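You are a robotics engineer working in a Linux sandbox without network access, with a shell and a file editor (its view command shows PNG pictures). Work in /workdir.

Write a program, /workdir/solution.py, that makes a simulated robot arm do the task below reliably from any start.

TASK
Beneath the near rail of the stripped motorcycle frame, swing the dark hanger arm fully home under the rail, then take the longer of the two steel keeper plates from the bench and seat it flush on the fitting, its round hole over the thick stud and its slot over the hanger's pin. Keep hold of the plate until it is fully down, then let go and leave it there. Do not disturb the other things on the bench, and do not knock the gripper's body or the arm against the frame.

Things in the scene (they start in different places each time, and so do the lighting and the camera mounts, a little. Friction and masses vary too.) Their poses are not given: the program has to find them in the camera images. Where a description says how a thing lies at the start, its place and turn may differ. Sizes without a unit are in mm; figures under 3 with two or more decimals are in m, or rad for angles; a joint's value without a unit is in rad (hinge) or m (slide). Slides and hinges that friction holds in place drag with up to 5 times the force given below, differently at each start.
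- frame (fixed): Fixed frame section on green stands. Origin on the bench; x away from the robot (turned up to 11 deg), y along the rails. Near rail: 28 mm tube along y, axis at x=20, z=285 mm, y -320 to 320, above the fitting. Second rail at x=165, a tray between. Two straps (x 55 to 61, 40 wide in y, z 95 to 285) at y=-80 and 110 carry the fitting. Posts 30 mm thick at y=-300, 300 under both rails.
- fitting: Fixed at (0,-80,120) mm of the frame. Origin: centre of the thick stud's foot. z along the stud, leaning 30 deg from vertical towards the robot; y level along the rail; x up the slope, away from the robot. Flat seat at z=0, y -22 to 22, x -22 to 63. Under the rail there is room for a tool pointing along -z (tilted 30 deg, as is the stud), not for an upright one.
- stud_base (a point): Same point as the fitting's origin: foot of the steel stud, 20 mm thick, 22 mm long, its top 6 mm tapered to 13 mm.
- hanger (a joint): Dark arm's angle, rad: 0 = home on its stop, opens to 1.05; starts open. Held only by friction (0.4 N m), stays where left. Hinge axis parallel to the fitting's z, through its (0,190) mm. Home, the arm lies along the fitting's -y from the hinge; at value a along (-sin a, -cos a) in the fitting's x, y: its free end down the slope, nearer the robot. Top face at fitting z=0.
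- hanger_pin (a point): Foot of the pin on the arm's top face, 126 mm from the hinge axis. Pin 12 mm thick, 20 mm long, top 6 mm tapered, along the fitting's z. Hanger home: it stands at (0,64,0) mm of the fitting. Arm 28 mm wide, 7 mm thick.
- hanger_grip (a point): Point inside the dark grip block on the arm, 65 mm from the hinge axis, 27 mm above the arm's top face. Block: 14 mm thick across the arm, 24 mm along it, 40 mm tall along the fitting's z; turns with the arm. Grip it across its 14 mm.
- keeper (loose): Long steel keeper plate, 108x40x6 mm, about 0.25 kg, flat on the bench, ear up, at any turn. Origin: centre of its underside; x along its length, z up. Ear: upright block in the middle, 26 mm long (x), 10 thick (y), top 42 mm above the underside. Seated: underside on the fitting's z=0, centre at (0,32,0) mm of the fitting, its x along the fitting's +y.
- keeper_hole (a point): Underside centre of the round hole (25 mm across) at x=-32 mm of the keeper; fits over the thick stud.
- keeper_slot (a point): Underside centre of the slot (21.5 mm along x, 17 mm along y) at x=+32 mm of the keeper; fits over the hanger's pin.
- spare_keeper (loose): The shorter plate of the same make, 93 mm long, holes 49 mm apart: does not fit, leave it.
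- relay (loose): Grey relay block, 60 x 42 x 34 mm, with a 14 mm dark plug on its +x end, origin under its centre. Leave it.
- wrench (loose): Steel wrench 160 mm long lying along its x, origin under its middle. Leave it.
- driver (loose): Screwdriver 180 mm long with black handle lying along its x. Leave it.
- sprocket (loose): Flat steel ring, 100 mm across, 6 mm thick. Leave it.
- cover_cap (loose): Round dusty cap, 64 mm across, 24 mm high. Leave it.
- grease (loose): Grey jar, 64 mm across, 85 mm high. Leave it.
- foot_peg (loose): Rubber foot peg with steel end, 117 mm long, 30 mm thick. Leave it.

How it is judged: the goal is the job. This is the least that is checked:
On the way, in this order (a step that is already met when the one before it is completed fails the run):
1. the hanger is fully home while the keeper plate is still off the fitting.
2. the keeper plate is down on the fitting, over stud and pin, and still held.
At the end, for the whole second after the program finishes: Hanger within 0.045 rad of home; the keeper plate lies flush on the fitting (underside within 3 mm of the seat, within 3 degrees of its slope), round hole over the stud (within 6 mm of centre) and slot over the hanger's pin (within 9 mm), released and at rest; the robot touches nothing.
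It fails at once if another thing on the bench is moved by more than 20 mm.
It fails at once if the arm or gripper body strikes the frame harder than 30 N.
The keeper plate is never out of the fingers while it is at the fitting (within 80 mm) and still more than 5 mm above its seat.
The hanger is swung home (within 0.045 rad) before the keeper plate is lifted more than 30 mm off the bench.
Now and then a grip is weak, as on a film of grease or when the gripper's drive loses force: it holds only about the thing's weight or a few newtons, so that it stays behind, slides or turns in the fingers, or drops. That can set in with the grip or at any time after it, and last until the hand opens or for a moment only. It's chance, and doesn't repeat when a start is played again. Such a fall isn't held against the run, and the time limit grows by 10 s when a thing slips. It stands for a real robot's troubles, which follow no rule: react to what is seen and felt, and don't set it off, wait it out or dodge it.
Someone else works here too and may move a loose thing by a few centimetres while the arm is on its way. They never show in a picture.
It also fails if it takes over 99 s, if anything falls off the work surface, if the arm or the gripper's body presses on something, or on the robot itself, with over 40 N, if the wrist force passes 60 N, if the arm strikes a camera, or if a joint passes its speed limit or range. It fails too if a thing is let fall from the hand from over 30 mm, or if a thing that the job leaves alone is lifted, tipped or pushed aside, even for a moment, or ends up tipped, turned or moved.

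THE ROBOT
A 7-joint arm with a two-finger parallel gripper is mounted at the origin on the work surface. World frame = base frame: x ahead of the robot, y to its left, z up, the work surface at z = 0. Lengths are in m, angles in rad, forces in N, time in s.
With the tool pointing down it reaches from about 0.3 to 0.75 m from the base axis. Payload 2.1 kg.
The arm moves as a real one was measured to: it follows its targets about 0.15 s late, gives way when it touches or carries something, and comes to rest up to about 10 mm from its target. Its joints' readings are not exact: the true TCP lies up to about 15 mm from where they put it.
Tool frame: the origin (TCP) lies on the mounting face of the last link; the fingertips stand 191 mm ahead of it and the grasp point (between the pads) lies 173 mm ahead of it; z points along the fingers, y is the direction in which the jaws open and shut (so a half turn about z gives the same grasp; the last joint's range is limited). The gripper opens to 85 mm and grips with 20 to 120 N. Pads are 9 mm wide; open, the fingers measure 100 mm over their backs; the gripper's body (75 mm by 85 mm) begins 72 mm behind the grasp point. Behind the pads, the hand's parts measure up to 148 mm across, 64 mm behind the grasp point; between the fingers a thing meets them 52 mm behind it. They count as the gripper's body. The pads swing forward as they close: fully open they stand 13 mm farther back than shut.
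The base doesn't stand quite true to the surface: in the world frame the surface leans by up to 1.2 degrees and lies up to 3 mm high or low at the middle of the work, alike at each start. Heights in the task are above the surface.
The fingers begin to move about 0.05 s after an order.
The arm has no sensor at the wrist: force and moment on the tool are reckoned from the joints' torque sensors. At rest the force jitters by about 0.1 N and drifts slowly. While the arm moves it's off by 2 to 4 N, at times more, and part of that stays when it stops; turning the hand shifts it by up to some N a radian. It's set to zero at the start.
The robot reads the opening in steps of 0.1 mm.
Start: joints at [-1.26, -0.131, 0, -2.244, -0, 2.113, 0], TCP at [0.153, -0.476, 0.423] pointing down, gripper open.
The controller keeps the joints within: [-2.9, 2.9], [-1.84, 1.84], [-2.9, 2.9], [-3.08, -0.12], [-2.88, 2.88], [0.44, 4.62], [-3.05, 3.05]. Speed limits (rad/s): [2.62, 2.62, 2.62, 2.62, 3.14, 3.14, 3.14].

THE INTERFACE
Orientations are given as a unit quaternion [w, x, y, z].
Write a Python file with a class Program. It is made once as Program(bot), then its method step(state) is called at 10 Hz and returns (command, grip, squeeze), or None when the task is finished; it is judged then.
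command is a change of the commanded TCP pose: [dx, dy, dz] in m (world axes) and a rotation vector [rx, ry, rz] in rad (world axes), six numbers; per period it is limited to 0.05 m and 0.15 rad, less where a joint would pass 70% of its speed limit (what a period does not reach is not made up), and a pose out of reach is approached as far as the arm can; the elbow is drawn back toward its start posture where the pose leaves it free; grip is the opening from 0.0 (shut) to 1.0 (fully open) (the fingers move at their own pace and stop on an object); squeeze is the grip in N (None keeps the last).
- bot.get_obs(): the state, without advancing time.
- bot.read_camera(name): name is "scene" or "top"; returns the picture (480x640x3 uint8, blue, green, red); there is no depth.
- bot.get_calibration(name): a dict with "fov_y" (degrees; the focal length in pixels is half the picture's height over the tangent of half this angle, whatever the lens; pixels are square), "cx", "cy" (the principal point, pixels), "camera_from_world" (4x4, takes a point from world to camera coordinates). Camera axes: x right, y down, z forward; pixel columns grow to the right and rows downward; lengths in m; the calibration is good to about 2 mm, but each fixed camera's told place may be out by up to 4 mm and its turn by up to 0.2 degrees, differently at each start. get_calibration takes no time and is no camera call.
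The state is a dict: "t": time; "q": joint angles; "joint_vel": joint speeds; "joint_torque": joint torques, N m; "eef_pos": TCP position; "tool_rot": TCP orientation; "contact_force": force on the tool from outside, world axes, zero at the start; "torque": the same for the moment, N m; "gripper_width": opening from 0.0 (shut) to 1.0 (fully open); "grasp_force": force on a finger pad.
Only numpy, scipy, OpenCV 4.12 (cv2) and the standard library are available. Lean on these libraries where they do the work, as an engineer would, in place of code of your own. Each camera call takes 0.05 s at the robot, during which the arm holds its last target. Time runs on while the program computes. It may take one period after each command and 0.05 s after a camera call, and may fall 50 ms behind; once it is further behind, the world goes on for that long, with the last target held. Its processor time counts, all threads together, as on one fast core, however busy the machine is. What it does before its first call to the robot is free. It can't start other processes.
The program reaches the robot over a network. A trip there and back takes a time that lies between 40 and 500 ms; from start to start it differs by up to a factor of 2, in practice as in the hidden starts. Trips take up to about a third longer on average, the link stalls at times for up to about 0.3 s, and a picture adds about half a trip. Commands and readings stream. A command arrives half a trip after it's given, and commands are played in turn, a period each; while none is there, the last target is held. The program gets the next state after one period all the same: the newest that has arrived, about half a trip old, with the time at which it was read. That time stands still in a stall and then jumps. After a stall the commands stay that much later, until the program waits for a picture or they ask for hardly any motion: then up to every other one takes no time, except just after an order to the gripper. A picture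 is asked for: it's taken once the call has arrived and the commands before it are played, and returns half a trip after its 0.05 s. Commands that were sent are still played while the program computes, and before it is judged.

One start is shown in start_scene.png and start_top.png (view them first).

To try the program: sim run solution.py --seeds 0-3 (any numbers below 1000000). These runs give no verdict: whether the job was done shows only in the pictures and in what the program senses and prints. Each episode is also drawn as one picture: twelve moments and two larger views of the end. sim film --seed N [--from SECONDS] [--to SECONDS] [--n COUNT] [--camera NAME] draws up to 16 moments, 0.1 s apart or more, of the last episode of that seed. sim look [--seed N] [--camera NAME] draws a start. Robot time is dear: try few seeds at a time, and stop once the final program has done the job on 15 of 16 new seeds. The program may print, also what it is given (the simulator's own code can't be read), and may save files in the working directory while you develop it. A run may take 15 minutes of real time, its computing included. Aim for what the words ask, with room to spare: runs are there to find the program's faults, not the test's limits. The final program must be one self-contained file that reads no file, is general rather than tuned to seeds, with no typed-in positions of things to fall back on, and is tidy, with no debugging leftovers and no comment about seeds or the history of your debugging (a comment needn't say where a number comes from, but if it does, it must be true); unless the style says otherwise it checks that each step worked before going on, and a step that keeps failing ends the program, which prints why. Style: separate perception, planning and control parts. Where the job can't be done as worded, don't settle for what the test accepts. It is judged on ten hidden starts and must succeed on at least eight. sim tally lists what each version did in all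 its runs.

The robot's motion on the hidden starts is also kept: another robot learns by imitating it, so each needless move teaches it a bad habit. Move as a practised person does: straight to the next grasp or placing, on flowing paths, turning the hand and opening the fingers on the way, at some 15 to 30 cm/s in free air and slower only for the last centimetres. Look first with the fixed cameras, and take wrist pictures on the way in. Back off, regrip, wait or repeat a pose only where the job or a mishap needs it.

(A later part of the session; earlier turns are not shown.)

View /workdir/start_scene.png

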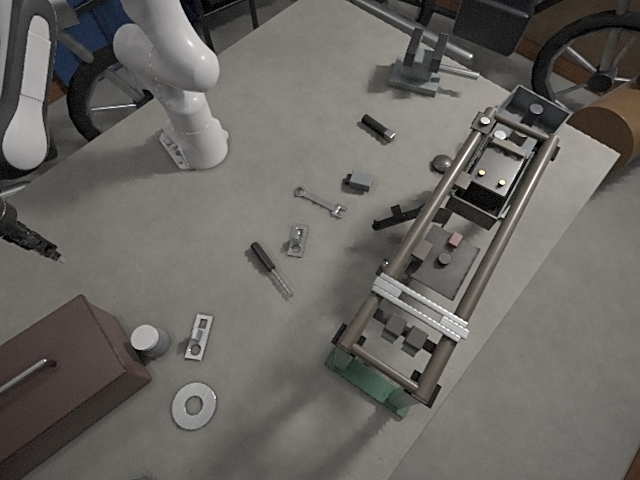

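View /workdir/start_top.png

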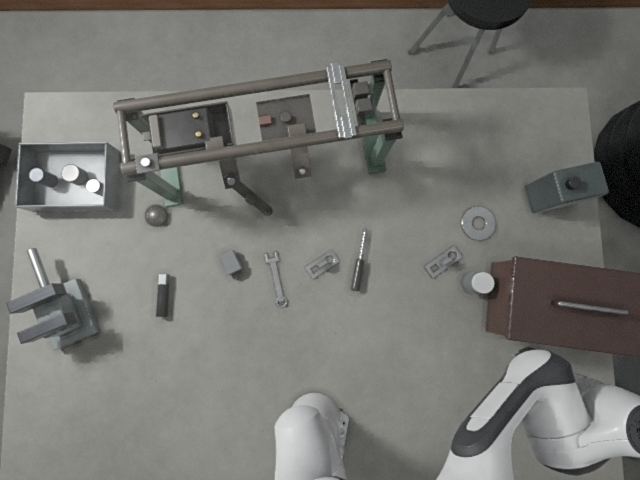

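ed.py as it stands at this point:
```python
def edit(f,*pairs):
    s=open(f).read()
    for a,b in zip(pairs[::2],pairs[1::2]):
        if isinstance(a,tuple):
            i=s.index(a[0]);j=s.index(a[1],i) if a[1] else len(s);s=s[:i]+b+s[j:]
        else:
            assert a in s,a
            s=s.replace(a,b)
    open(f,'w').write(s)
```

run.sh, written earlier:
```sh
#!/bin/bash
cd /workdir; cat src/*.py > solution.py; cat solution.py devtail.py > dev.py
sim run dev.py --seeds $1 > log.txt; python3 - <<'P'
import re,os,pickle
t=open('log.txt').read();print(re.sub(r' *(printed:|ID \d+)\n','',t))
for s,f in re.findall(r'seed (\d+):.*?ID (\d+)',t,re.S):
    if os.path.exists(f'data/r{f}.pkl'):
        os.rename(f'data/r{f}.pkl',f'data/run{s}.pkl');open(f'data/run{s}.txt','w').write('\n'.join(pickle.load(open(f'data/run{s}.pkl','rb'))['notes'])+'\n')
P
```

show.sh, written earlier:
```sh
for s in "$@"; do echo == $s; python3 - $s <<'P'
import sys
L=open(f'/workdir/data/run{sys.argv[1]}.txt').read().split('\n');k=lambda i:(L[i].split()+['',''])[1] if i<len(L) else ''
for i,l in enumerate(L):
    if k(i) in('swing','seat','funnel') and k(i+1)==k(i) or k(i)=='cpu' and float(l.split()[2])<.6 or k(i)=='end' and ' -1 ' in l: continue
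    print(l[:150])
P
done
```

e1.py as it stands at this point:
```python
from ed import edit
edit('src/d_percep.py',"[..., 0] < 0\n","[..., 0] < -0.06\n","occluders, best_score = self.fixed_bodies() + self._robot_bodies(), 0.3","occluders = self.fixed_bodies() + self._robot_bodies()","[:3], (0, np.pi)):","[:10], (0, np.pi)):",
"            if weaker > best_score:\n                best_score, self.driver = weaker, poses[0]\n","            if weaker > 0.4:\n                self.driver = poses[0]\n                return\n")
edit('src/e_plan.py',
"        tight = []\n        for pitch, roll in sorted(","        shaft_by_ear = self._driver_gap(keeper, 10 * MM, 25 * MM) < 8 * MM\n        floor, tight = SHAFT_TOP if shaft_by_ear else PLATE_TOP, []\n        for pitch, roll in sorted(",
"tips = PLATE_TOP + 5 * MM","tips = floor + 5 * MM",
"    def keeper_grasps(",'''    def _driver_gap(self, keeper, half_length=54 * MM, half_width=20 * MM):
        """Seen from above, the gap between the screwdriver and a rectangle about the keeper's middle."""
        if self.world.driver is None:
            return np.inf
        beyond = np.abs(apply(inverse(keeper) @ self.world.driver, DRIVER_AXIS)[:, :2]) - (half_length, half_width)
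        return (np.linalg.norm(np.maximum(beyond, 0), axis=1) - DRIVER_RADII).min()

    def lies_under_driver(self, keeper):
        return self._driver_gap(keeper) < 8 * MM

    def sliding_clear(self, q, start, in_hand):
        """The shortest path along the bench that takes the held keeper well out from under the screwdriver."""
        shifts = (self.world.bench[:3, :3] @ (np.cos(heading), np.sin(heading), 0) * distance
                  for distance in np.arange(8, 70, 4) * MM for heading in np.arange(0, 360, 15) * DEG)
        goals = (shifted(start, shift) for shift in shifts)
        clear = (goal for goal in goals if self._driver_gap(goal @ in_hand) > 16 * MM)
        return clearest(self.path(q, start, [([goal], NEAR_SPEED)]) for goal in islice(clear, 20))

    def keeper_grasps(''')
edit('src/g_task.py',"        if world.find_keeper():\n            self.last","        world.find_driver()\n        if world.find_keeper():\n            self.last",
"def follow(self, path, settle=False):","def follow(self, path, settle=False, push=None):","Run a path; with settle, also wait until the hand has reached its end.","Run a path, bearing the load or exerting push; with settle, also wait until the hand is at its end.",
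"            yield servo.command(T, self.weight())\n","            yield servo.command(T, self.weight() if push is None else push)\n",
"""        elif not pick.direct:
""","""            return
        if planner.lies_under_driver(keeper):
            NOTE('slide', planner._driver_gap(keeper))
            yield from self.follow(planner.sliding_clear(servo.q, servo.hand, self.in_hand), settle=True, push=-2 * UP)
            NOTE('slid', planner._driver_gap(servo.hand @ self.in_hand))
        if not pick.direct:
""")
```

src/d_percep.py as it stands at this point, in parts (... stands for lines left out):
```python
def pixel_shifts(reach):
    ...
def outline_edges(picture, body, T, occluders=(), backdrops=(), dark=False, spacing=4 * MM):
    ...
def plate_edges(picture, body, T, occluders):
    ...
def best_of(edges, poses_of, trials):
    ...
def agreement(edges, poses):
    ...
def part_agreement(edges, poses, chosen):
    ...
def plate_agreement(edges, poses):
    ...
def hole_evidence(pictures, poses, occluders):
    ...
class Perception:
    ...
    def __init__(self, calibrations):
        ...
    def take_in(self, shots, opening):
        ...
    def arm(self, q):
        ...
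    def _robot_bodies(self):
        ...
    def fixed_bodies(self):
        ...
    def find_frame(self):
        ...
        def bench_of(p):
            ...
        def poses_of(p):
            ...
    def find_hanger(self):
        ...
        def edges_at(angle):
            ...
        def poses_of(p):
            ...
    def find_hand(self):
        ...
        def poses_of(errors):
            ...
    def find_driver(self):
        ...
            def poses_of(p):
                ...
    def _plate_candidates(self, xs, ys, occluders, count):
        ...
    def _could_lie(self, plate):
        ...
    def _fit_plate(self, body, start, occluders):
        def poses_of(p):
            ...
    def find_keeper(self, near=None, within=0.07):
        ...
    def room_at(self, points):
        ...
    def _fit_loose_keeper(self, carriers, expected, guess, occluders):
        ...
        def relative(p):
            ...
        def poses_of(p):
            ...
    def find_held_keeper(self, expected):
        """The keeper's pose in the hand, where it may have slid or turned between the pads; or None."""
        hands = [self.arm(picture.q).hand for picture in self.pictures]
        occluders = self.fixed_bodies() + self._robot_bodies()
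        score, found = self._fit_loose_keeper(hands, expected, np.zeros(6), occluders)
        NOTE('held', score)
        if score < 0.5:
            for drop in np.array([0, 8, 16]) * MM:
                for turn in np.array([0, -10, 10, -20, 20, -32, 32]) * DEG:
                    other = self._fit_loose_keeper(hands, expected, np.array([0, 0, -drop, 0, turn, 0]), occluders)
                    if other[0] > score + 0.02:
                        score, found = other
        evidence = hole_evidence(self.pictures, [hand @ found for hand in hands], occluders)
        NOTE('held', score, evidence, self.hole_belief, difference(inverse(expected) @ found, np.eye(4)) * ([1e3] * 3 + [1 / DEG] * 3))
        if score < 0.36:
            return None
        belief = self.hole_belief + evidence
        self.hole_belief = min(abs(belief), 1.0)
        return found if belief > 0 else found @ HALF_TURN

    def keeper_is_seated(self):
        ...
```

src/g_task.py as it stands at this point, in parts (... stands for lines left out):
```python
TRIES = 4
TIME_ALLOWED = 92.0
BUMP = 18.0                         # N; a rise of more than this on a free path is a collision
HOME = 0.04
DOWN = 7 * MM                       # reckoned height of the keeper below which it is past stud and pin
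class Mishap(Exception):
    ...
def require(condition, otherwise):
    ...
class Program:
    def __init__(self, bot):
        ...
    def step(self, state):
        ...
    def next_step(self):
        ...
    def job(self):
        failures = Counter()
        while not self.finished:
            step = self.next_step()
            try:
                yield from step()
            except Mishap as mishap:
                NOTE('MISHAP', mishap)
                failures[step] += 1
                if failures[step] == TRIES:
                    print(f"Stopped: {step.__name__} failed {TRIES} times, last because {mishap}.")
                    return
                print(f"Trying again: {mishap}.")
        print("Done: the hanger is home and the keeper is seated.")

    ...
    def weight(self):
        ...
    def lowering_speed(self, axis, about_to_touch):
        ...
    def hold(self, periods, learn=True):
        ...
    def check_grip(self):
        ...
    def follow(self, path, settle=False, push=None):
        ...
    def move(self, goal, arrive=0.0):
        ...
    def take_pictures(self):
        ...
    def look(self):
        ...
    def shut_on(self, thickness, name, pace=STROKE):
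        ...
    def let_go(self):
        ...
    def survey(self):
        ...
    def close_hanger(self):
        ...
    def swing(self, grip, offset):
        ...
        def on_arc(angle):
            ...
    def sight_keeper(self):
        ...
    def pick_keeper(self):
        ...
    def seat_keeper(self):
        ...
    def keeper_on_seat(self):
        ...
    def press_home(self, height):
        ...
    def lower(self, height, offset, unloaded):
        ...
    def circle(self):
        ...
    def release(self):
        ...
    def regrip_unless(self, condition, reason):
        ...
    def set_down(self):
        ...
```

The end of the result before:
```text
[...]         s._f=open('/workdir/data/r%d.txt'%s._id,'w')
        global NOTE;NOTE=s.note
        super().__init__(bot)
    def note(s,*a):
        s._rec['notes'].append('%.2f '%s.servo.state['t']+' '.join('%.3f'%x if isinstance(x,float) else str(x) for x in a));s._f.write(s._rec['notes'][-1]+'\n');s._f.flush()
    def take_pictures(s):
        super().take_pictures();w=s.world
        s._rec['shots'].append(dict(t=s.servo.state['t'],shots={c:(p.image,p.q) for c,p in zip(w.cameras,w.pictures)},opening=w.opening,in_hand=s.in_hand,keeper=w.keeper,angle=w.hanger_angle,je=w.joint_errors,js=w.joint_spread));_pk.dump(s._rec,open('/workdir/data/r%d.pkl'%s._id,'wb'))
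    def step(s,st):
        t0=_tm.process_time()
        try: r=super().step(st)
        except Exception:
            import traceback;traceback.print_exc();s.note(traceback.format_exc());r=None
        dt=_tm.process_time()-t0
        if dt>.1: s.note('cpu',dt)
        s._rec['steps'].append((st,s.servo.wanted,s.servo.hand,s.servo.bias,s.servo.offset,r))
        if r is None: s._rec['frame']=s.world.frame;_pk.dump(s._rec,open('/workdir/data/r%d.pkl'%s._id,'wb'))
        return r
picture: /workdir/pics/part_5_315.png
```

```bash
cd /workdir && ./run.sh 314-315; ./show.sh 314 315 | grep -v driver | cut -c1-180; sim tally | tail -1
```

View /workdir/pics/part_5_315.png

```bash
cd /workdir && cat src/c_edges.py ut.py; ls *.py; grep -l find_held_keeper t*.py
```

```text
seed 314: ran (58.48 s, 7.12 s of it while the program computed)
  peaks (forces smoothed over 0.04 s; joint_speed as a share of its limit): {'wrist_N': 31.04, 'joint_speed': 0.45}; upsets: ['keeper was moved 18 mm at 9.3 s']
    Trying again: the keeper has shifted too far in the fingers.
    Trying again: the keeper has shifted too far in the fingers.
    Trying again: the keeper has shifted too far in the fingers.
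    Stopped: seat_keeper failed 4 times, last because the keeper slipped out of the fingers.
seed 315: ran (23.11 s, 1.96 s of it while the program computed)
  peaks (forces smoothed over 0.04 s; joint_speed as a share of its limit): {'wrist_N': 30.76, 'joint_speed': 0.39}
    Done: the hanger is home and the keeper is seated.
seed 314 drawn, picture: /workdir/pics/film_113_314.png
seed 315 drawn, picture: /workdir/pics/film_113_315.png
2 run

== 314
0.38 start [ 0.609 -0.086 -0.004] 0.514 [ 0.541 -0.253 -0.005] 0.583
0.38 cpu 0.997
4.69 hand [-4.83   4.297 -4.312] [ 0.299 -0.131  0.188 -0.528  0.471 -0.246  0.291] [  1.155  -1.652   2.544 -13.23   -8.387   4.5  ]
5.78 end 3 [1.883 2.758 0.885] [-0.379  0.123  0.395 -2.568  0.526  3.198  1.509]
6.18 shut 3 11.928 69.046 [-1.64  -0.579  0.94 ] [-7.003  2.751  1.716]
7.88 swing -0.012 0.065 -0.012 29.039 26.024 [-2.519 26.038 -5.522] [ 0.175 -0.333 -1.004] 0.012 70.675
8.38 grasp (True, array([ 0., -0., -1.,  0.])) [-0.073 -0.166]
10.63 hand [ 0.478 -0.211  0.386] [ 0.202 -0.098  0.242 -0.414  0.695 -0.331  0.238] [-3.098  0.114  0.978  1.989 13.902  9.347]
10.63 hanger 0.008 keeper [ 1.58  18.168  0.1  ] 1.000
10.63 grasp True [ 0.    -0.174 -0.985  0.   ]
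12.70 end 4 [-2.737  2.146 -0.685] [-0.58   0.456  0.126 -2.112  0.209  2.589  0.106]
13.49 shut 7 7.246 69.386 [ 1.987 -0.517 -3.829] [1.23  1.895 3.378]
15.56 hand [0.304 0.05  0.462] [ 0.167 -0.123  0.29  -0.391  0.639 -0.324  0.235] [ -0.251  -1.484   4.255  -5.047  -5.562 -10.387]
15.56 held 0.291
15.56 held 0.291 0.271 1.000 [-0.253 -0.391 -1.438  0.029  1.809 -0.787]
17.58 down [-0.12 -0.  ]
20.18 touch -0.009 [-0.416  0.738  3.905] [0. 0. 0.]
20.68 MISHAP the keeper has shifted too far in the fingers
22.96 hand [-0.657 -0.14   0.063] [ 0.084 -0.211  0.469 -0.428  0.51  -0.43   0.198] [-0.892  1.312 -0.283  6.277 10.255  2.168]
22.96 seated 0.170 -0.224 [-0.381  0.036 -2.779  0.212 -0.762 -0.892]
22.96 grasp (True, array([-0., -0., -1.,  0.])) [-0.119 -0.001]
25.73 hand [-0.106 -0.659  0.038] [-0.06  -0.197  0.504 -0.396  0.62  -0.477  0.073] [ -0.529  -2.654   1.53  -10.277  -6.445   5.663]
25.73 hanger 0.008 keeper [ 0.473 -0.048 -0.003] 1.000
25.73 grasp True [-0. -0. -1.  0.]
27.43 end 3 [-2.284  2.39  -0.847] [-0.121  0.276 -0.056 -2.406  0.031  2.673  0.634]
27.82 shut 3 7.469 70.278 [-0.15   0.569 -1.413] [0.464 1.835 1.256]
30.11 hand [ 0.389 -0.459 -0.308] [-0.06  -0.08   0.445 -0.28   0.56  -0.536  0.051] [-1.848  0.532  1.259 -5.663  4.497 -3.96 ]
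30.11 held 0.339
30.11 held 0.339 0.494 1.000 [ 0.293  0.449  0.957  0.113 -0.269  0.468]
32.12 down [-0.12 -0.  ]
34.84 touch -0.010 [-0.797  0.905  3.327] [ 0.002  0.001 -0.   ]
35.24 MISHAP the keeper has shifted too far in the fingers
37.46 hand [-0.459  0.544  0.407] [ 0.076 -0.206  0.417 -0.337  0.538 -0.562  0.001] [ 0.487  2.156 -1.603 12.737  6.998  3.201]
37.46 seated 0.158 -0.153 [-0.192 -0.048 -2.803  0.222 -0.849 -0.889]
37.46 grasp (True, array([-0., -0., -1.,  0.])) [-0.122  0.002]
40.07 hand [-0.301 -0.283 -0.138] [-0.01  -0.208  0.441 -0.357  0.619 -0.575 -0.051] [ 0.013 -2.206  1.177 -9.481 -8.321  6.506]
40.07 hanger 0.007 keeper [ 0.385  0.204 -0.001] 1.000
40.07 grasp True [ 0. -0. -1.  0.]
41.75 end 3 [-2.485  2.546 -1.074] [-0.105  0.267 -0.066 -2.42   0.035  2.679  0.658]
42.15 shut 3 7.469 70.438 [-0.301  0.532 -1.918] [ 1.755  0.534 -1.626]
44.20 hand [-0.194 -0.317 -0.73 ] [-0.008 -0.123  0.419 -0.36   0.598 -0.527 -0.012] [ -2.002   1.019   2.512  -5.123  -2.23  -13.295]
44.20 held 0.325
44.20 held 0.325 0.043 1.000 [ 0.231  0.31   0.343 -0.006  0.484  0.051]
46.21 down [-0.12 -0.  ]
48.91 touch -0.010 [0.421 0.512 3.123] [ 0.002  0.    -0.001]
49.30 MISHAP the keeper has shifted too far in the fingers
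51.57 hand [-0.039  0.506  0.714] [ 0.109 -0.235  0.378 -0.368  0.584 -0.547 -0.049] [ 0.118  1.705 -1.252 10.492  7.7    5.057]
51.57 seated 0.143 -0.208 [-0.045 -0.027 -2.361  0.145 -0.845 -0.775]
51.57 grasp (True, array([-0., -0., -1.,  0.])) [-0.121  0.002]
54.22 hand [-0.104 -0.289 -0.169] [ 0.042 -0.209  0.394 -0.362  0.645 -0.548 -0.11 ] [-0.127 -2.251  1.313 -9.817 -8.086  7.358]
54.22 hanger 0.011 keeper [ 0.5    0.119 -0.002] 1.000
54.22 grasp True [ 0. -0. -1.  0.]
55.95 end 3 [-2.382  2.442 -0.91 ] [-0.106  0.272 -0.065 -2.413  0.037  2.676  0.653]
56.33 shut 3 7.469 70.373 [-0.251  0.46  -1.815] [ 1.914  0.023 -1.106]
57.05 MISHAP the keeper slipped out of the fingers

== 315
0.27 start [ 0.676  0.149 -0.002] 0.953 [ 0.555  0.137 -0.002] 0.927
0.27 cpu 1.119
5.41 hand [-6.231  1.107 -1.364] [-0.01  -0.413  0.341 -0.618  0.327 -0.373 -0.779] [ -0.751  -3.058   3.046 -15.      5.062  22.182]
6.51 end 3 [-2.119 -0.631  0.428] [ 0.113  0.382  0.295 -2.016 -0.602  2.493  0.188]
6.91 shut 3 12.039 69.858 [ 1.728  3.881 -0.191] [-3.168 -1.087  3.524]
8.81 swing 0.002 0.064 0.000 29.139 29.766 [  3.151 -29.735  -4.285] [-0.52  -0.044  0.185] 0.012 70.550
9.21 grasp (True, array([-0., -0., -1.,  0.])) [-0.122 -0.001]
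12.03 hand [0.075 1.137 0.008] [ 0.031 -0.388  0.394 -0.588  0.386 -0.337 -0.839] [ -1.222   0.859   0.046   5.036  11.484 -17.093]
12.03 hanger 0.007 keeper [0.16  0.197 0.001] 1.000
12.03 grasp True [-0. -0. -1.  0.]
13.61 end 3 [-2.427  2.2    0.652] [ 0.32   0.428 -0.077 -2.148  0.069  2.569  0.715]
14.00 shut 3 7.692 71.012 [-0.822  0.151 -0.473] [0.701 0.597 0.361]
16.82 hand [ 0.319  0.399 -0.574] [ 0.004 -0.263  0.458 -0.49   0.47  -0.361 -0.744] [ -1.415  -1.565   3.189 -10.23  -12.353  16.109]
16.82 held 0.578
16.82 held 0.578 0.367 1.000 [ 3.34   0.599  0.115  0.661 -0.184 -1.876]
20.15 seat [-0.229 -0.339 -0.919] -9.500 5.396 7.692 71.310
21.73 seated 0.432 0.375 [ 0.635  1.726  1.168  0.683 -0.492 -0.189]

version 19, solution.py as it stands: 16 runs, on seeds 300-315; peak wrist force 40 N, highest fall 51 mm, largest shift of a thing to be left alone 0 mm
```

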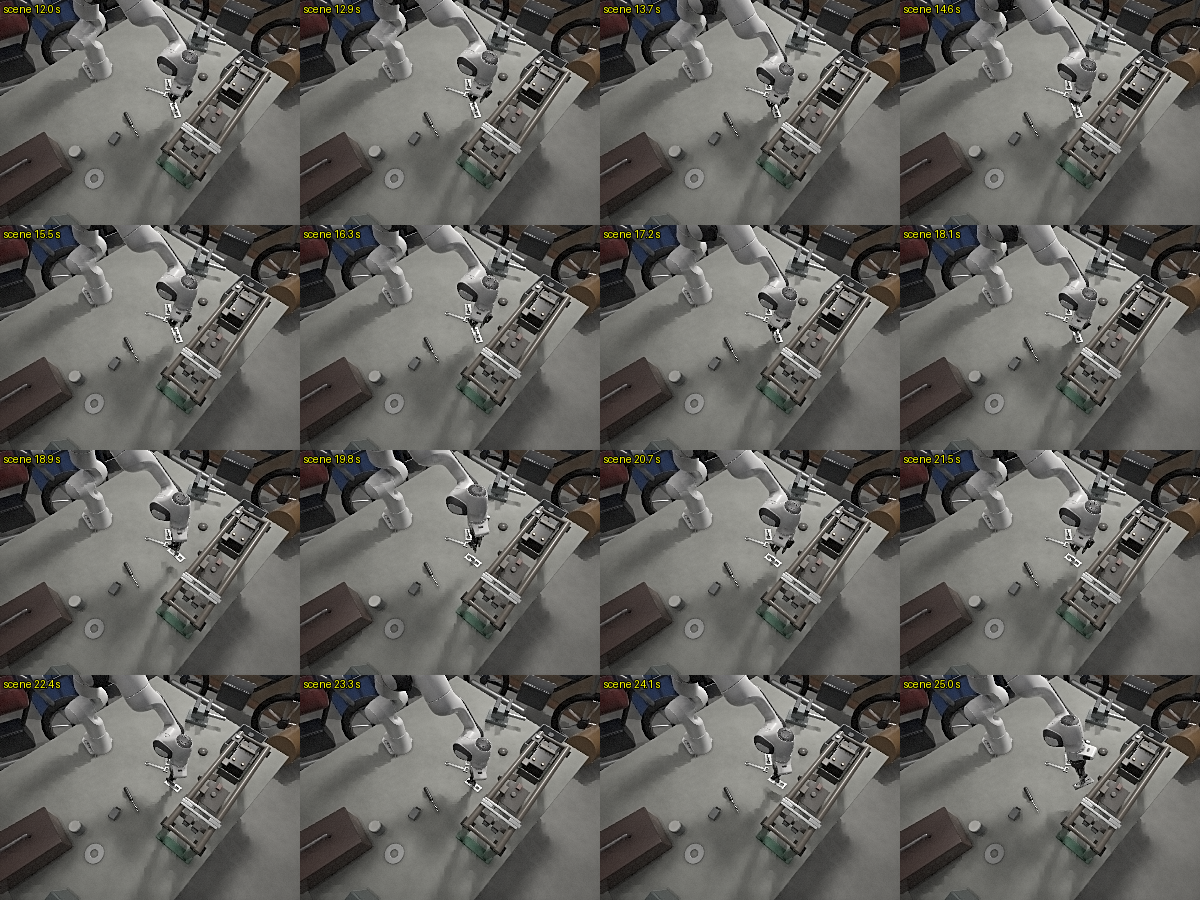

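```text


# ----------------------------------------------------------------------------------------------
# Perception: models are fitted to the edges in the two fixed cameras' pictures
# ----------------------------------------------------------------------------------------------

class Camera:
    def __init__(self, calibration):
        self.focal = 240 / np.tan(calibration["fov_y"] * DEG / 2)
        self.centre = np.array([calibration["cx"], calibration["cy"]])
        self.told = np.array(calibration["camera_from_world"], float)
        self.correct(np.zeros(6))

    def correct(self, error):
        """Allow for an error in the told place and turn."""
        self.from_world = pose(error[:3], error[3:]) @ self.told
        self.eye = -self.from_world[:3, :3].T @ self.from_world[:3, 3]

    def project(self, points):
        local = apply(self.from_world, points)
        return self.focal * local[..., :2] / local[..., 2:] + self.centre

    def back_project(self, pixel, plane, height):
        """The point at a height above a plane that shows at the pixel, in the plane's coordinates."""
        T = inverse(self.from_world @ plane)
        ray = T[:3, :3] @ np.append((pixel - self.centre) / self.focal, 1)
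        return T[:3, 3] + ray * (height - T[2, 3]) / ray[2]


def edge_field(grey, floor=3.0):
    """Per pixel, how clearly a step or a thin line shows, as cosine and sine of twice its normal."""
    dx, dy = (cv2.Sobel(grey, -1, *order, ksize=1, scale=0.5) for order in ((1, 0), (0, 1)))
    dxx, dyy = (cv2.Sobel(grey, -1, *order, ksize=1, scale=0.8) for order in ((2, 0), (0, 2)))
    dxy = cv2.Sobel(dx, -1, 0, 1, ksize=1, scale=0.4)
    xx, yy, xy = dx * dx + dxx * dxx + dxy * dxy, dy * dy + dyy * dyy + dxy * dxy, dx * dy + dxy * (dxx + dyy)
    total = xx + yy + floor ** 2
    return cv2.merge([(xx - yy) / total, 2 * xy / total])


def doubled(normals):
    x, y = normals[..., 0], normals[..., 1]
    return np.stack([x * x - y * y, 2 * x * y], -1)


class Picture:
    """A camera's picture, and the joint readings when it was taken."""

    def __init__(self, camera, image, q):
        self.camera, self.image, self.q = camera, image, q
        sharp = cv2.cvtColor(image, cv2.COLOR_BGR2GRAY).astype(np.float32)
        self.grey = cv2.GaussianBlur(sharp, (0, 0), 0.7)
        self.gradient = cv2.merge([cv2.Sobel(self.grey, -1, 1, 0, ksize=1, scale=0.5),
                                   cv2.Sobel(self.grey, -1, 0, 1, ksize=1, scale=0.5)])
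        self.field = edge_field(cv2.GaussianBlur(sharp, (0, 0), 0.55))

    def slope(self, pixels, normals):
        """Grey levels per pixel along the normals, for a two-dimensional array of pixels."""
        gradient = cv2.remap(self.gradient, pixels.astype(np.float32), None, cv2.INTER_LINEAR)
        return gradient[..., 0] * normals[..., 0] + gradient[..., 1] * normals[..., 1]


class Edges:
    """The points of a body's edges that one picture should show, and where it does show them."""

    def __init__(self, picture, T, points, across, occluders=(), backdrops=(), dark=False, contrast=6.0):
        """Points behind occluders, or behind or before backdrops, are left out. dark: darker inside."""
        self.picture, self.dark, self.contrast = picture, dark, contrast
        seen = np.ones(len(points), bool)
        for bodies, behind_too in ((occluders, False), (backdrops, True)):
            for body, placed in bodies:
                to_body = inverse(placed)
                eye = apply(to_body, picture.camera.eye)
                for side in (-3 * MM, 3 * MM):
                    seen &= ~body.hides(apply(to_body @ T, points + side * across), eye, behind_too)
        self.points, self.across = points[seen], across[seen]
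        self.found = self.normals = np.zeros((0, 2))
        self.weights = np.zeros(0)

    def __len__(self):
        return len(self.points)

    def place(self, T):
        """Pixels and picture normals with the body at T."""
        pixels = self.picture.camera.project(apply(T, self.points))
        beside = self.picture.camera.project(apply(T, self.points + MM * self.across))
        return pixels, unit(beside - pixels)

    def response(self, pixels, normals):
        slope = self.picture.slope(pixels, normals)
        return np.maximum(slope, 0) if self.dark else np.abs(slope)

    def alignment(self, poses):
        """How well the picture's edges run along the model's, -1 to 1: a row of points for each pose."""
        if not len(self):
            return np.zeros((len(poses), 0))
        pixels, normals = self.place(np.asarray(poses))
        field = cv2.remap(self.picture.field, pixels.astype(np.float32), None, cv2.INTER_LINEAR)
        return np.einsum("pnk,pnk->pn", field, doubled(normals))

    def support(self, T, shifts=((0.0, 0.0),)):
        """How many of the points lie on an edge, for each shift in the picture."""
        if not len(self):
            return np.zeros(len(shifts))
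        pixels, normals = self.place(T)
        response = self.response(pixels + np.asarray(shifts)[:, None], normals)
        return (response / (response + self.contrast)).sum(axis=1)

    def match(self, T, reach):
        """Find the edge within reach pixels of each point."""
        if not len(self):
            return
        pixels, self.normals = self.place(T)
        offsets = np.linspace(-reach, reach, 41)
        response = self.response(pixels[:, None] + offsets[:, None] * self.normals[:, None],
                                 self.normals[:, None])
        response = cv2.GaussianBlur(response, (0, 1), 0.3 / (offsets[1] - offsets[0]))
        peaks = np.zeros_like(response)
        middle = response[:, 1:-1]
        peaks[:, 1:-1] = middle * ((middle >= response[:, :-2]) & (middle >= response[:, 2:]))
        best = (peaks * np.exp(-(offsets / reach) ** 2)).argmax(axis=1)
        strength = peaks[np.arange(len(best)), best]
        self.found = pixels + offsets[best, None] * self.normals
        self.weights = strength / (strength + self.contrast)

    def misses(self, T):
        """Weighted distances to the matched edges, in pixels, with outliers flattened."""
        pixels = self.picture.camera.project(apply(T, self.points))
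        miss = np.sum((pixels - self.found) * self.normals, axis=1)
        return self.weights * np.sign(miss) * 0.7 * np.sqrt(np.log1p((miss / 0.7) ** 2))


def fit(edges, poses_of, start, mean, spread, reaches):
    """Fit parameters to the edges, given their mean and spread beforehand.

    poses_of maps the parameters to a body pose for each set of edges. The spread is a vector of
    standard deviations or a covariance's Cholesky factor; the factor after the fit is returned too.
    """
    spread = np.diag(spread) if np.ndim(spread) == 1 else spread

    def residuals(z):
        return np.concatenate([e.misses(T) for e, T in zip(edges, poses_of(mean + spread @ z))] + [z])

    z = np.linalg.solve(spread, start - mean)
    for reach in reaches:
        for e, T in zip(edges, poses_of(mean + spread @ z)):
            e.match(T, reach)
        result = least_squares(lambda step: residuals(z + step), 0 * z, method="lm", max_nfev=4, ftol=1e-3)
        z = z + result.x
    covariance = spread @ inverse(result.jac.T @ result.jac) @ spread.T
    return mean + spread @ z, np.linalg.cholesky(covariance)
import pickle,numpy as np,cv2
np.set_printoptions(precision=4,suppress=True,linewidth=160)
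def L(i): return pickle.load(open(f'/workdir/data/s{i}.pkl','rb'))
def grid(Ls,n):
    Ls=list(Ls)
    while len(Ls)%n: Ls.append(np.zeros_like(Ls[0]))
    return np.vstack([np.hstack(Ls[i:i+n]) for i in range(0,len(Ls),n)])
def zoom(im,c,r,k,g=1.0):
    M=np.array([[k,0,k*(r-c[0])],[0,k,k*(r-c[1])]],float)
    return cv2.convertScaleAbs(cv2.warpAffine(im,M,(int(2*r*k),int(2*r*k)),flags=cv2.INTER_CUBIC),alpha=g)
chk.py
dev.py
devtail.py
dyn.py
e1.py
ed.py
ends.py
fr0.py
fr1.py
h0.py
h1.py
mklooks.py
ns.py
ns2.py
probe.py
probe2.py
rect.py
rp.py
solution.py
t1.py
t10.py
t11.py
t12.py
t13.py
t14.py
t15.py
t16.py
t17.py
t18.py
t19.py
t2.py
t20.py
t21.py
t22.py
t23.py
t24.py
t3.py
t4.py
t5.py
t6.py
t7.py
t8.py
t9.py
tp.py
tp3.py
tp4.py
tplan.py
tplan2.py
ut.py
vis0.py
t5.py
```

```bash
cd /workdir && cat t5.py | head -40; cat rp.py; cat ns.py; grep -h " held " data/run*.txt | awk 'NF>3{print $3}' | sort -n | tr '\n' ' '; cat t23.py | head -30
```

```text
from rp import *
r,P=load(4);t=time.process_time();print(P.find_keeper(),P.hole_belief,P.keeper[:2],time.process_time()-t);goto(r,P,2);t=time.process_time();print(P.find_keeper(P.keeper[:3,3]),P.hole_belief,P.keeper[:2],time.process_time()-t)
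h=goto(r,P,3);P.find_held_keeper(h['in_hand']@HALF_TURN)
from ut import *;import time,glob,sys
exec(''.join(open(f).read() for f in sorted(glob.glob('src/*.py'))))
NOTE=print
def load(s):
    r=pickle.load(open(f'data/run{s}.pkl','rb'));P=Perception(r['cal']);h=r['shots'][0];P.take_in(h['shots'],h['opening']);P.find_frame();P.hanger_angle=P.find_hanger();return r,P
def goto(r,P,k):
    h=r['shots'][k];n=r['shots'][min(k+1,len(r['shots'])-1)];P.take_in(h['shots'],h['opening']);P.joint_errors,P.joint_spread=n['je'],n['js']
    if k:P.hanger_angle=h['angle']
    return h
def dots(z,u,c,R,k,col):
    for p in (u-c+R)*k: cv2.circle(z,tuple(p.round().astype(int).tolist()),1,col,-1)
if __name__=='__main__':
  r,P=load(sys.argv[1]);out=[]
  for k in range(1,len(r['shots'])):
    h=goto(r,P,k)
    for pc in P.pictures:
        a=P.arm(pc.q);c=pc.camera.project(a.hand[:3,3]);z=zoom(pc.image,c,45,5,1.6);occ=P.fixed_bodies()+P._robot_bodies()
        dp,tips=gripper_bodies(round(P.opening/MM));e=outline_edges(pc,dp,a.tool,a.links()+[(tips,a.tool),(FRAME,P.frame)],(),True)
        if len(e):dots(z,e.place(a.tool)[0],c,45,5,(0,255,0))
        T=a.hand@h['in_hand'] if h['in_hand'] is not None else h['keeper']
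        if T is not None:
            e=plate_edges(pc,KEEPER,T,occ)
            if len(e):dots(z,e.place(T)[0],c,45,5,(0,0,255))
        out.append(z)
  cv2.imwrite('pics/z1.png',grid(out,4))
from ut import *;import glob
exec(''.join(open(f).read() for f in sorted(glob.glob('src/[ab]*.py'))))
log,shots=pickle.load(open('data/p2.pkl','rb'));q0=log[0][0]['q']
Ts=[pose(p,Rotation.from_quat(q,scalar_first=True).as_rotvec()) for _,p,q in log];Q=np.array([s['q'] for s,_,_ in log])
def sim(w,cap=9):
    arm=ArmPose(q0);o=[]
    for T in Ts:
        for pull in(1,0):
            J=arm.jacobian(arm.tool);d=np.clip(pull*w*(q0-arm.q),-cap,cap);arm=ArmPose(arm.q+d+J.T@np.linalg.solve(J@J.T+1e-4*np.eye(6),difference(T,arm.tool)-J@d))
        o.append(arm.q)
    return np.array(o)
N=sum(s['t']<19.4 for s,_,_ in log)
for name,m in(('3',[0,0,1,0,0,0,0]),('35',[0,0,1,0,1,0,0]),('2-6',[0,1,1,1,1,1,0]),('2-7',[0,1,1,1,1,1,1]),('all',[1]*7)):
  for k in(.01,.02,.04,.08,.15,.3):
    o=sim(k*np.array(m));print(name,k,np.sqrt(np.mean((o[:N-4]-Q[4:N])**2)).round(3),np.sqrt(np.mean((o[N-4:-40]-Q[N:-36])**2)).round(3))
print(Q[::6,[0,2,4]].round(2).T)
0.291 0.325 0.339 0.380 0.402 0.425 0.431 0.443 0.470 0.488 0.488 0.492 0.504 0.515 0.528 0.546 0.549 0.552 0.563 0.564 0.568 0.569 0.574 0.576 0.578 0.585 0.587 0.601 0.614 0.625 0.634 0.637 0.652 0.661 from rp import *
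import rp
from multiprocessing import Pool
def one(a):
    sc=[];rp.NOTE=lambda *x:sc.append(round(x[1],2))
    if a<0:d=L(-a);P=Perception({c:d[c+'_cal'] for c in('top','scene')});P.take_in({c:(d[c][0],d['obs']['q']) for c in('top','scene')},.036);P.find_frame();P.hanger_angle=P.find_hanger()
    else:r,P=load(a)
    t=time.process_time();P.find_driver();t=time.process_time()-t;p=P.pictures[0]
    if P.driver is None:return f'{a} NONE {sc}',np.zeros((400,400,3),np.uint8)[:,100:300]
    c=p.camera.project(apply(P.driver,[.045,0,0]));z=zoom(p.image,c,50,4,1.4);dots(z,outline_edges(p,DRIVER,P.driver).place(P.driver)[0][::2],c,50,4,(0,0,255))
    return f'{a} {sorted(sc)[::-1][:3]} {t:.2f} {P.driver[:2,3].round(2)}',z[:,100:300]
R=Pool(4).map(one,[0,4,7,8,9,108,125,129,*range(20,40),-1,-2,-3,-5,-6,-10,-11,-115])
for l,z in R:print(l)
cv2.imwrite('pics/z1.png',grid([z for l,z in R],9))
```

```bash
cd /workdir && cat > t25.py <<'E'
from rp import *
import rp
from multiprocessing import Pool
def one(s):
    rp.NOTE=lambda *x:None
    r,P=load(s);res=[]
    for k,h in enumerate(r['shots']):
        if h['in_hand'] is None: continue
        goto(r,P,k);hands=[P.arm(p.q).hand for p in P.pictures];occ=P.fixed_bodies()+P._robot_bodies();E=h['in_hand']
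        def sc(d,t): 
            return P._fit_loose_keeper(hands,E,np.array([0,0,-d*MM,0,t*DEG,0]),occ)
        s0,f0=sc(0,0)
        far=[]
        for d in(0,8,16):
            for t in(0,-10,10,-20,20,-32,32):
                s1,f1=sc(d,t);ends=[[-.05,0,0],[.05,0,0]]
                far.append((s1,np.linalg.norm(apply(f1,ends)-apply(f0,ends),axis=1).max()))
        far=np.array(far);w=far[far[:,1]>.008,0]
        neg=[sc(d,t)[0] for d,t in((0,50),(0,-50),(25,0),(25,45),(25,-45),(0,70),(0,-70))]
        per=[(len(e),round(float(e.alignment([H@f0]).mean()),2)) for e,H in((plate_edges(p,KEEPER,H@f0,occ),H) for p,H in zip(P.pictures,hands))]
        res.append(f'{s} k{k} true {s0:.2f} wrong max {w.max():.2f} med {np.median(w):.2f} neg {max(neg):.2f} {per}')
    return res
for l in sum(Pool(4).map(one,[0,4,7,8,9,108,125,129,*range(20,40),301,314,315]),[]):print(l)
E
python3 t25.py 2>&1 | tail -50
cat > t26.py <<'E'
from rp import *
r,P=load(314);out=[]
for k,h in enumerate(r['shots']):
    if h['in_hand'] is None: continue
    goto(r,P,k)
    for pc in P.pictures:
        a=P.arm(pc.q);T=a.hand@h['in_hand'];c=pc.camera.project(T[:3,3]);z=zoom(pc.image,c,36,5,2.2);out.append(z.copy())
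        e=plate_edges(pc,KEEPER,T,P.fixed_bodies()+P._robot_bodies());dots(z,e.place(T)[0],c,36,5,(0,0,255));out.append(z)
cv2.imwrite('pics/z1.png',grid(out,4))
E
python3 t26.py
```

View /workdir/pics/z1.png

```text
0 k3 true 0.49 wrong max 0.46 med 0.29 neg 0.19 [(128, 0.53), (108, 0.5)]
4 k3 true 0.61 wrong max 0.43 med 0.27 neg 0.28 [(92, 0.6), (155, 0.65)]
7 k3 true 0.55 wrong max 0.52 med 0.31 neg 0.18 [(122, 0.66), (140, 0.52)]
8 k3 true 0.44 wrong max 0.44 med 0.25 neg 0.24 [(125, 0.52), (110, 0.37)]
9 k3 true 0.49 wrong max 0.45 med 0.29 neg 0.30 [(128, 0.52), (86, 0.53)]
108 k4 true 0.57 wrong max 0.51 med 0.31 neg 0.42 [(109, 0.57), (94, 0.59)]
125 k6 true 0.49 wrong max 0.40 med 0.22 neg 0.26 [(93, 0.6), (91, 0.43)]
129 k5 true 0.65 wrong max 0.58 med 0.27 neg 0.19 [(126, 0.66), (152, 0.66)]
20 k3 true 0.62 wrong max 0.53 med 0.27 neg 0.22 [(99, 0.65), (153, 0.66)]
21 k3 true 0.66 wrong max 0.56 med 0.29 neg 0.25 [(119, 0.66), (154, 0.73)]
22 k3 true 0.56 wrong max 0.53 med 0.30 neg 0.23 [(122, 0.54), (148, 0.62)]
22 k6 true 0.57 wrong max 0.47 med 0.28 neg 0.26 [(121, 0.6), (148, 0.62)]
23 k3 true 0.52 wrong max 0.48 med 0.28 neg 0.16 [(123, 0.57), (90, 0.45)]
24 k3 true 0.53 wrong max 0.49 med 0.24 neg 0.24 [(105, 0.57), (149, 0.58)]
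25 k3 true 0.40 wrong max 0.38 med 0.22 neg 0.16 [(105, 0.47), (90, 0.36)]
26 k3 true 0.50 wrong max 0.50 med 0.29 neg 0.15 [(71, 0.61), (142, 0.49)]
27 k3 true 0.55 wrong max 0.54 med 0.27 neg 0.17 [(124, 0.61), (151, 0.55)]
28 k3 true 0.49 wrong max 0.44 med 0.22 neg 0.22 [(98, 0.49), (117, 0.52)]
29 k6 true 0.58 wrong max 0.55 med 0.36 neg 0.22 [(138, 0.65), (95, 0.52)]
30 k3 true 0.43 wrong max 0.37 med 0.22 neg 0.15 [(70, 0.48), (149, 0.44)]
31 k3 true 0.59 wrong max 0.54 med 0.27 neg 0.17 [(115, 0.61), (154, 0.62)]
32 k3 true 0.55 wrong max 0.42 med 0.28 neg 0.26 [(104, 0.57), (117, 0.57)]
33 k3 true 0.57 wrong max 0.52 med 0.28 neg 0.23 [(120, 0.48), (153, 0.69)]
34 k3 true 0.56 wrong max 0.49 med 0.29 neg 0.15 [(85, 0.55), (152, 0.62)]
35 k3 true 0.43 wrong max 0.36 med 0.18 neg 0.11 [(111, 0.41), (154, 0.47)]
36 k3 true 0.60 wrong max 0.51 med 0.26 neg 0.18 [(117, 0.63), (107, 0.54)]
37 k3 true 0.63 wrong max 0.54 med 0.30 neg 0.23 [(117, 0.68), (154, 0.65)]
38 k3 true 0.47 wrong max 0.43 med 0.21 neg 0.22 [(52, 0.44), (150, 0.54)]
39 k5 true 0.61 wrong max 0.48 med 0.28 neg 0.24 [(126, 0.61), (154, 0.64)]
301 k3 true 0.64 wrong max 0.60 med 0.27 neg 0.21 [(114, 0.59), (149, 0.7)]
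314 k3 true 0.29 wrong max 0.26 med 0.12 neg 0.08 [(125, 0.25), (152, 0.35)]
314 k6 true 0.34 wrong max 0.29 med 0.16 neg 0.13 [(123, 0.36), (153, 0.35)]
314 k9 true 0.32 wrong max 0.30 med 0.15 neg 0.08 [(126, 0.32), (152, 0.35)]
315 k3 true 0.58 wrong max 0.53 med 0.20 neg 0.17 [(89, 0.53), (144, 0.66)]
```

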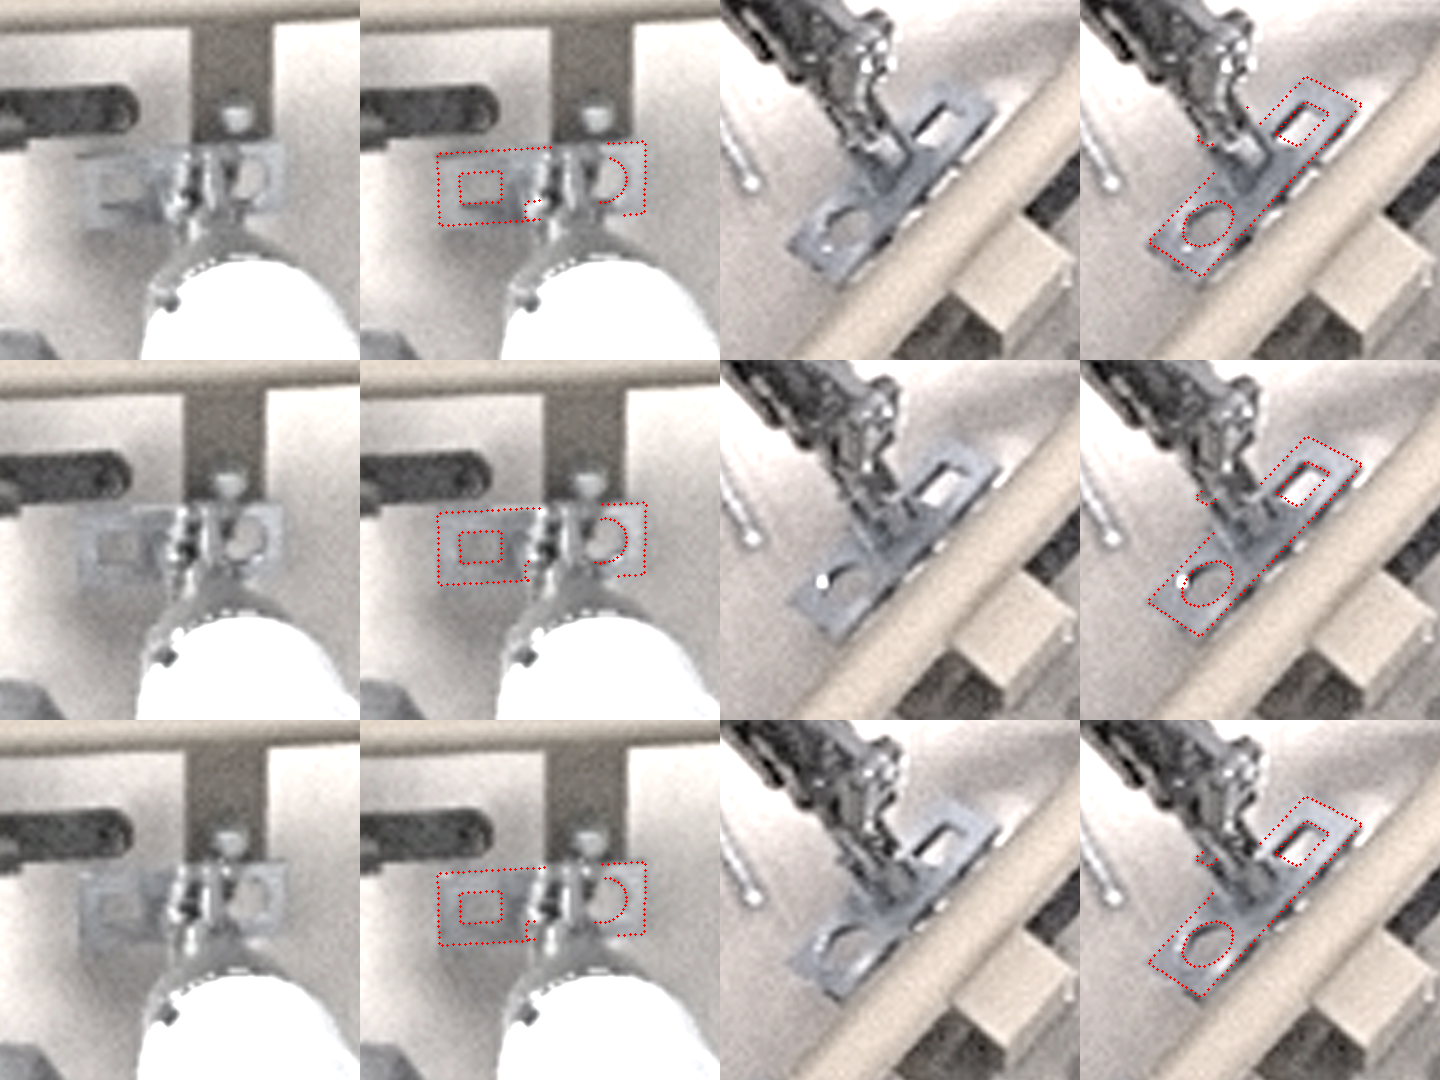

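```bash
cd /workdir && python3 - <<'E'
from ed import edit
edit('src/d_percep.py',
'''        """The keeper's pose in the hand, where it may have slid or turned between the pads; or None."""
''','''        """The keeper's pose in the hand, where it may have slid or turned between the pads; or None.

        In shade its edges are faint, which is enough as long as no other pose fits better than the expected one.
        """
''',
'''        NOTE('held', score)
''','''        needed = 0.2
        NOTE('held', score)
''',
'''                        score, found = other
''','''                        (score, found), needed = other, 0.36
''',
'if score < 0.36:','if score < needed:')
edit('src/g_task.py',
'''                failures[step] += 1
                if failures[step] == TRIES:
                    print(f"Stopped: {step.__name__} failed {TRIES} times, last because {mishap}.")
''','''                failures[step, str(mishap)] += 1
                if failures[step, str(mishap)] == TRIES:
                    print(f"Stopped: {step.__name__} failed {TRIES} times because {mishap}.")
''')
E
cat > t27.py <<'E'
from rp import *
import rp
from multiprocessing import Pool
def one(s):
    rp.NOTE=lambda *x:None
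    r,P=load(s);res=[]
    for k,h in enumerate(r['shots']):
        if h['in_hand'] is None: continue
        goto(r,P,k);E=h['in_hand'];P.hole_belief=1;f0=P.find_held_keeper(E);ends=[[-.05,0,0],[.05,0,0]];o=[]
        if f0 is None: res.append(f'{s} REJECT');continue
        for d,t in((8,0),(0,15),(0,-15),(8,25),(0,-30),(0,45),(0,-45),(10,60),(10,-60)):
            P.hole_belief=1;f=P.find_held_keeper(E@EAR@inverse(pose((0,0,-d*MM),(0,t*DEG,0)))@inverse(EAR))
            o.append('  -' if f is None else '%3d'%(np.linalg.norm(apply(f,ends)-apply(f0,ends),axis=1).max()*1e3))
        res.append(f'{s:4d} k{k} '+' '.join(o))
    return res
for l in sum(Pool(4).map(one,[0,4,7,8,9,108,125,129,*range(20,40),301,314,315]),[]):print(l)
E
python3 t27.py; grep -h " seated " data/run*.txt | awk '{print $3,$4}' | sort -n | tr '\n' ';'
```

```text
   0 k3   4   2   3   2   0   9  15   -   -
   4 k3   2   1   1   3   1  15  14   -   -
   7 k3   2   5   3   4   1  15  17   -  65
   8 k3   0   1   7   1   0   -  18   -   -
   9 k3   0   3   1   3   1   -  13   -   -
 108 k4   0   1   2   1   0  10  16   -   -
 125 k6   0   2   1   2   1  11   -   -  63
 129 k5   2   1   3   1   0  10  17   -   -
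  20 k3   3   1   5   3   0  15  18   -   -
  21 k3   3  10   3   3   1  11  10   -   -
  22 k3   3   4   4   4   2  13  12   -   -
  22 k6   2   3   3   4   1  13  13   -   -
  23 k3   0   2   2   2   1  10  15   -   -
  24 k3   3   1   6   4   1   -  19   -   -
  25 k3   0   5   3   6   1   -   -   -   -
  26 k3   3   4   5   8   5   8  13   -   -
  27 k3   2   5   8   5   1  10  20   -   -
  28 k3   4   3   5   7   2  11  16   -   -
  29 k6   1  12   1   1   0  11  19   -   -
  30 k3   0   4   2   4   1   -   -   -   -
  31 k3   8   7   2   7   5   6  11   -   -
  32 k3   2   5   1   4   2  15   -   -   -
  33 k3   3   2   6   5   5   9  20   -   -
  34 k3   8   1   3   8   1  14  16   -   -
  35 k3   4   3   2   5   2   -   -   -   -
  36 k3   2   1   4   1   0   9  13   -   -
  37 k3   3  11   4   3   0  10  17   -   -
  38 k3   0   4   3   3   1  11   -   -   -
  39 k5   8   1   4   2   3   6  11   -   -
 301 k3   4   1   4   2   1   9  13   -   -
 314 k3   7   -   -   -   -   -   -   -   -
 314 k6   -   -   -   -   -   -   -   -   -
 314 k9   4   -   -   -   -   -   -   -   -
 315 k3   4   1   6   2   0   8  15   -   -
0.051 [-0.466;0.107 [;0.121 [-2.95;0.143 -0.208;0.145 [-3.182;0.148 [-2.767;0.152 [-0.745;0.158 -0.153;0.170 -0.224;0.234 -0.025;0.267 [-1.018;0.335 0.391;0.346 [-1.161;0.385 [2.243;0.390 [;0.397 [1.223;0.414 [;0.416 [;0.422 [-1.22;0.432 0.375;0.434 0.425;0.434 [;0.435 [;0.440 [1.604;0.451 [;0.459 0.374;0.465 [;0.467 [-0.068;0.475 0.435;0.478 0.416;0.478 [-1.414;0.490 [;0.491 [1.421;0.494 0.484;0.496 [;0.500 0.390;0.507 [1.19;0.508 [;0.520 [;0.528 0.521;0.536 [0.092;0.553 [0.564;0.561 0.502;
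```

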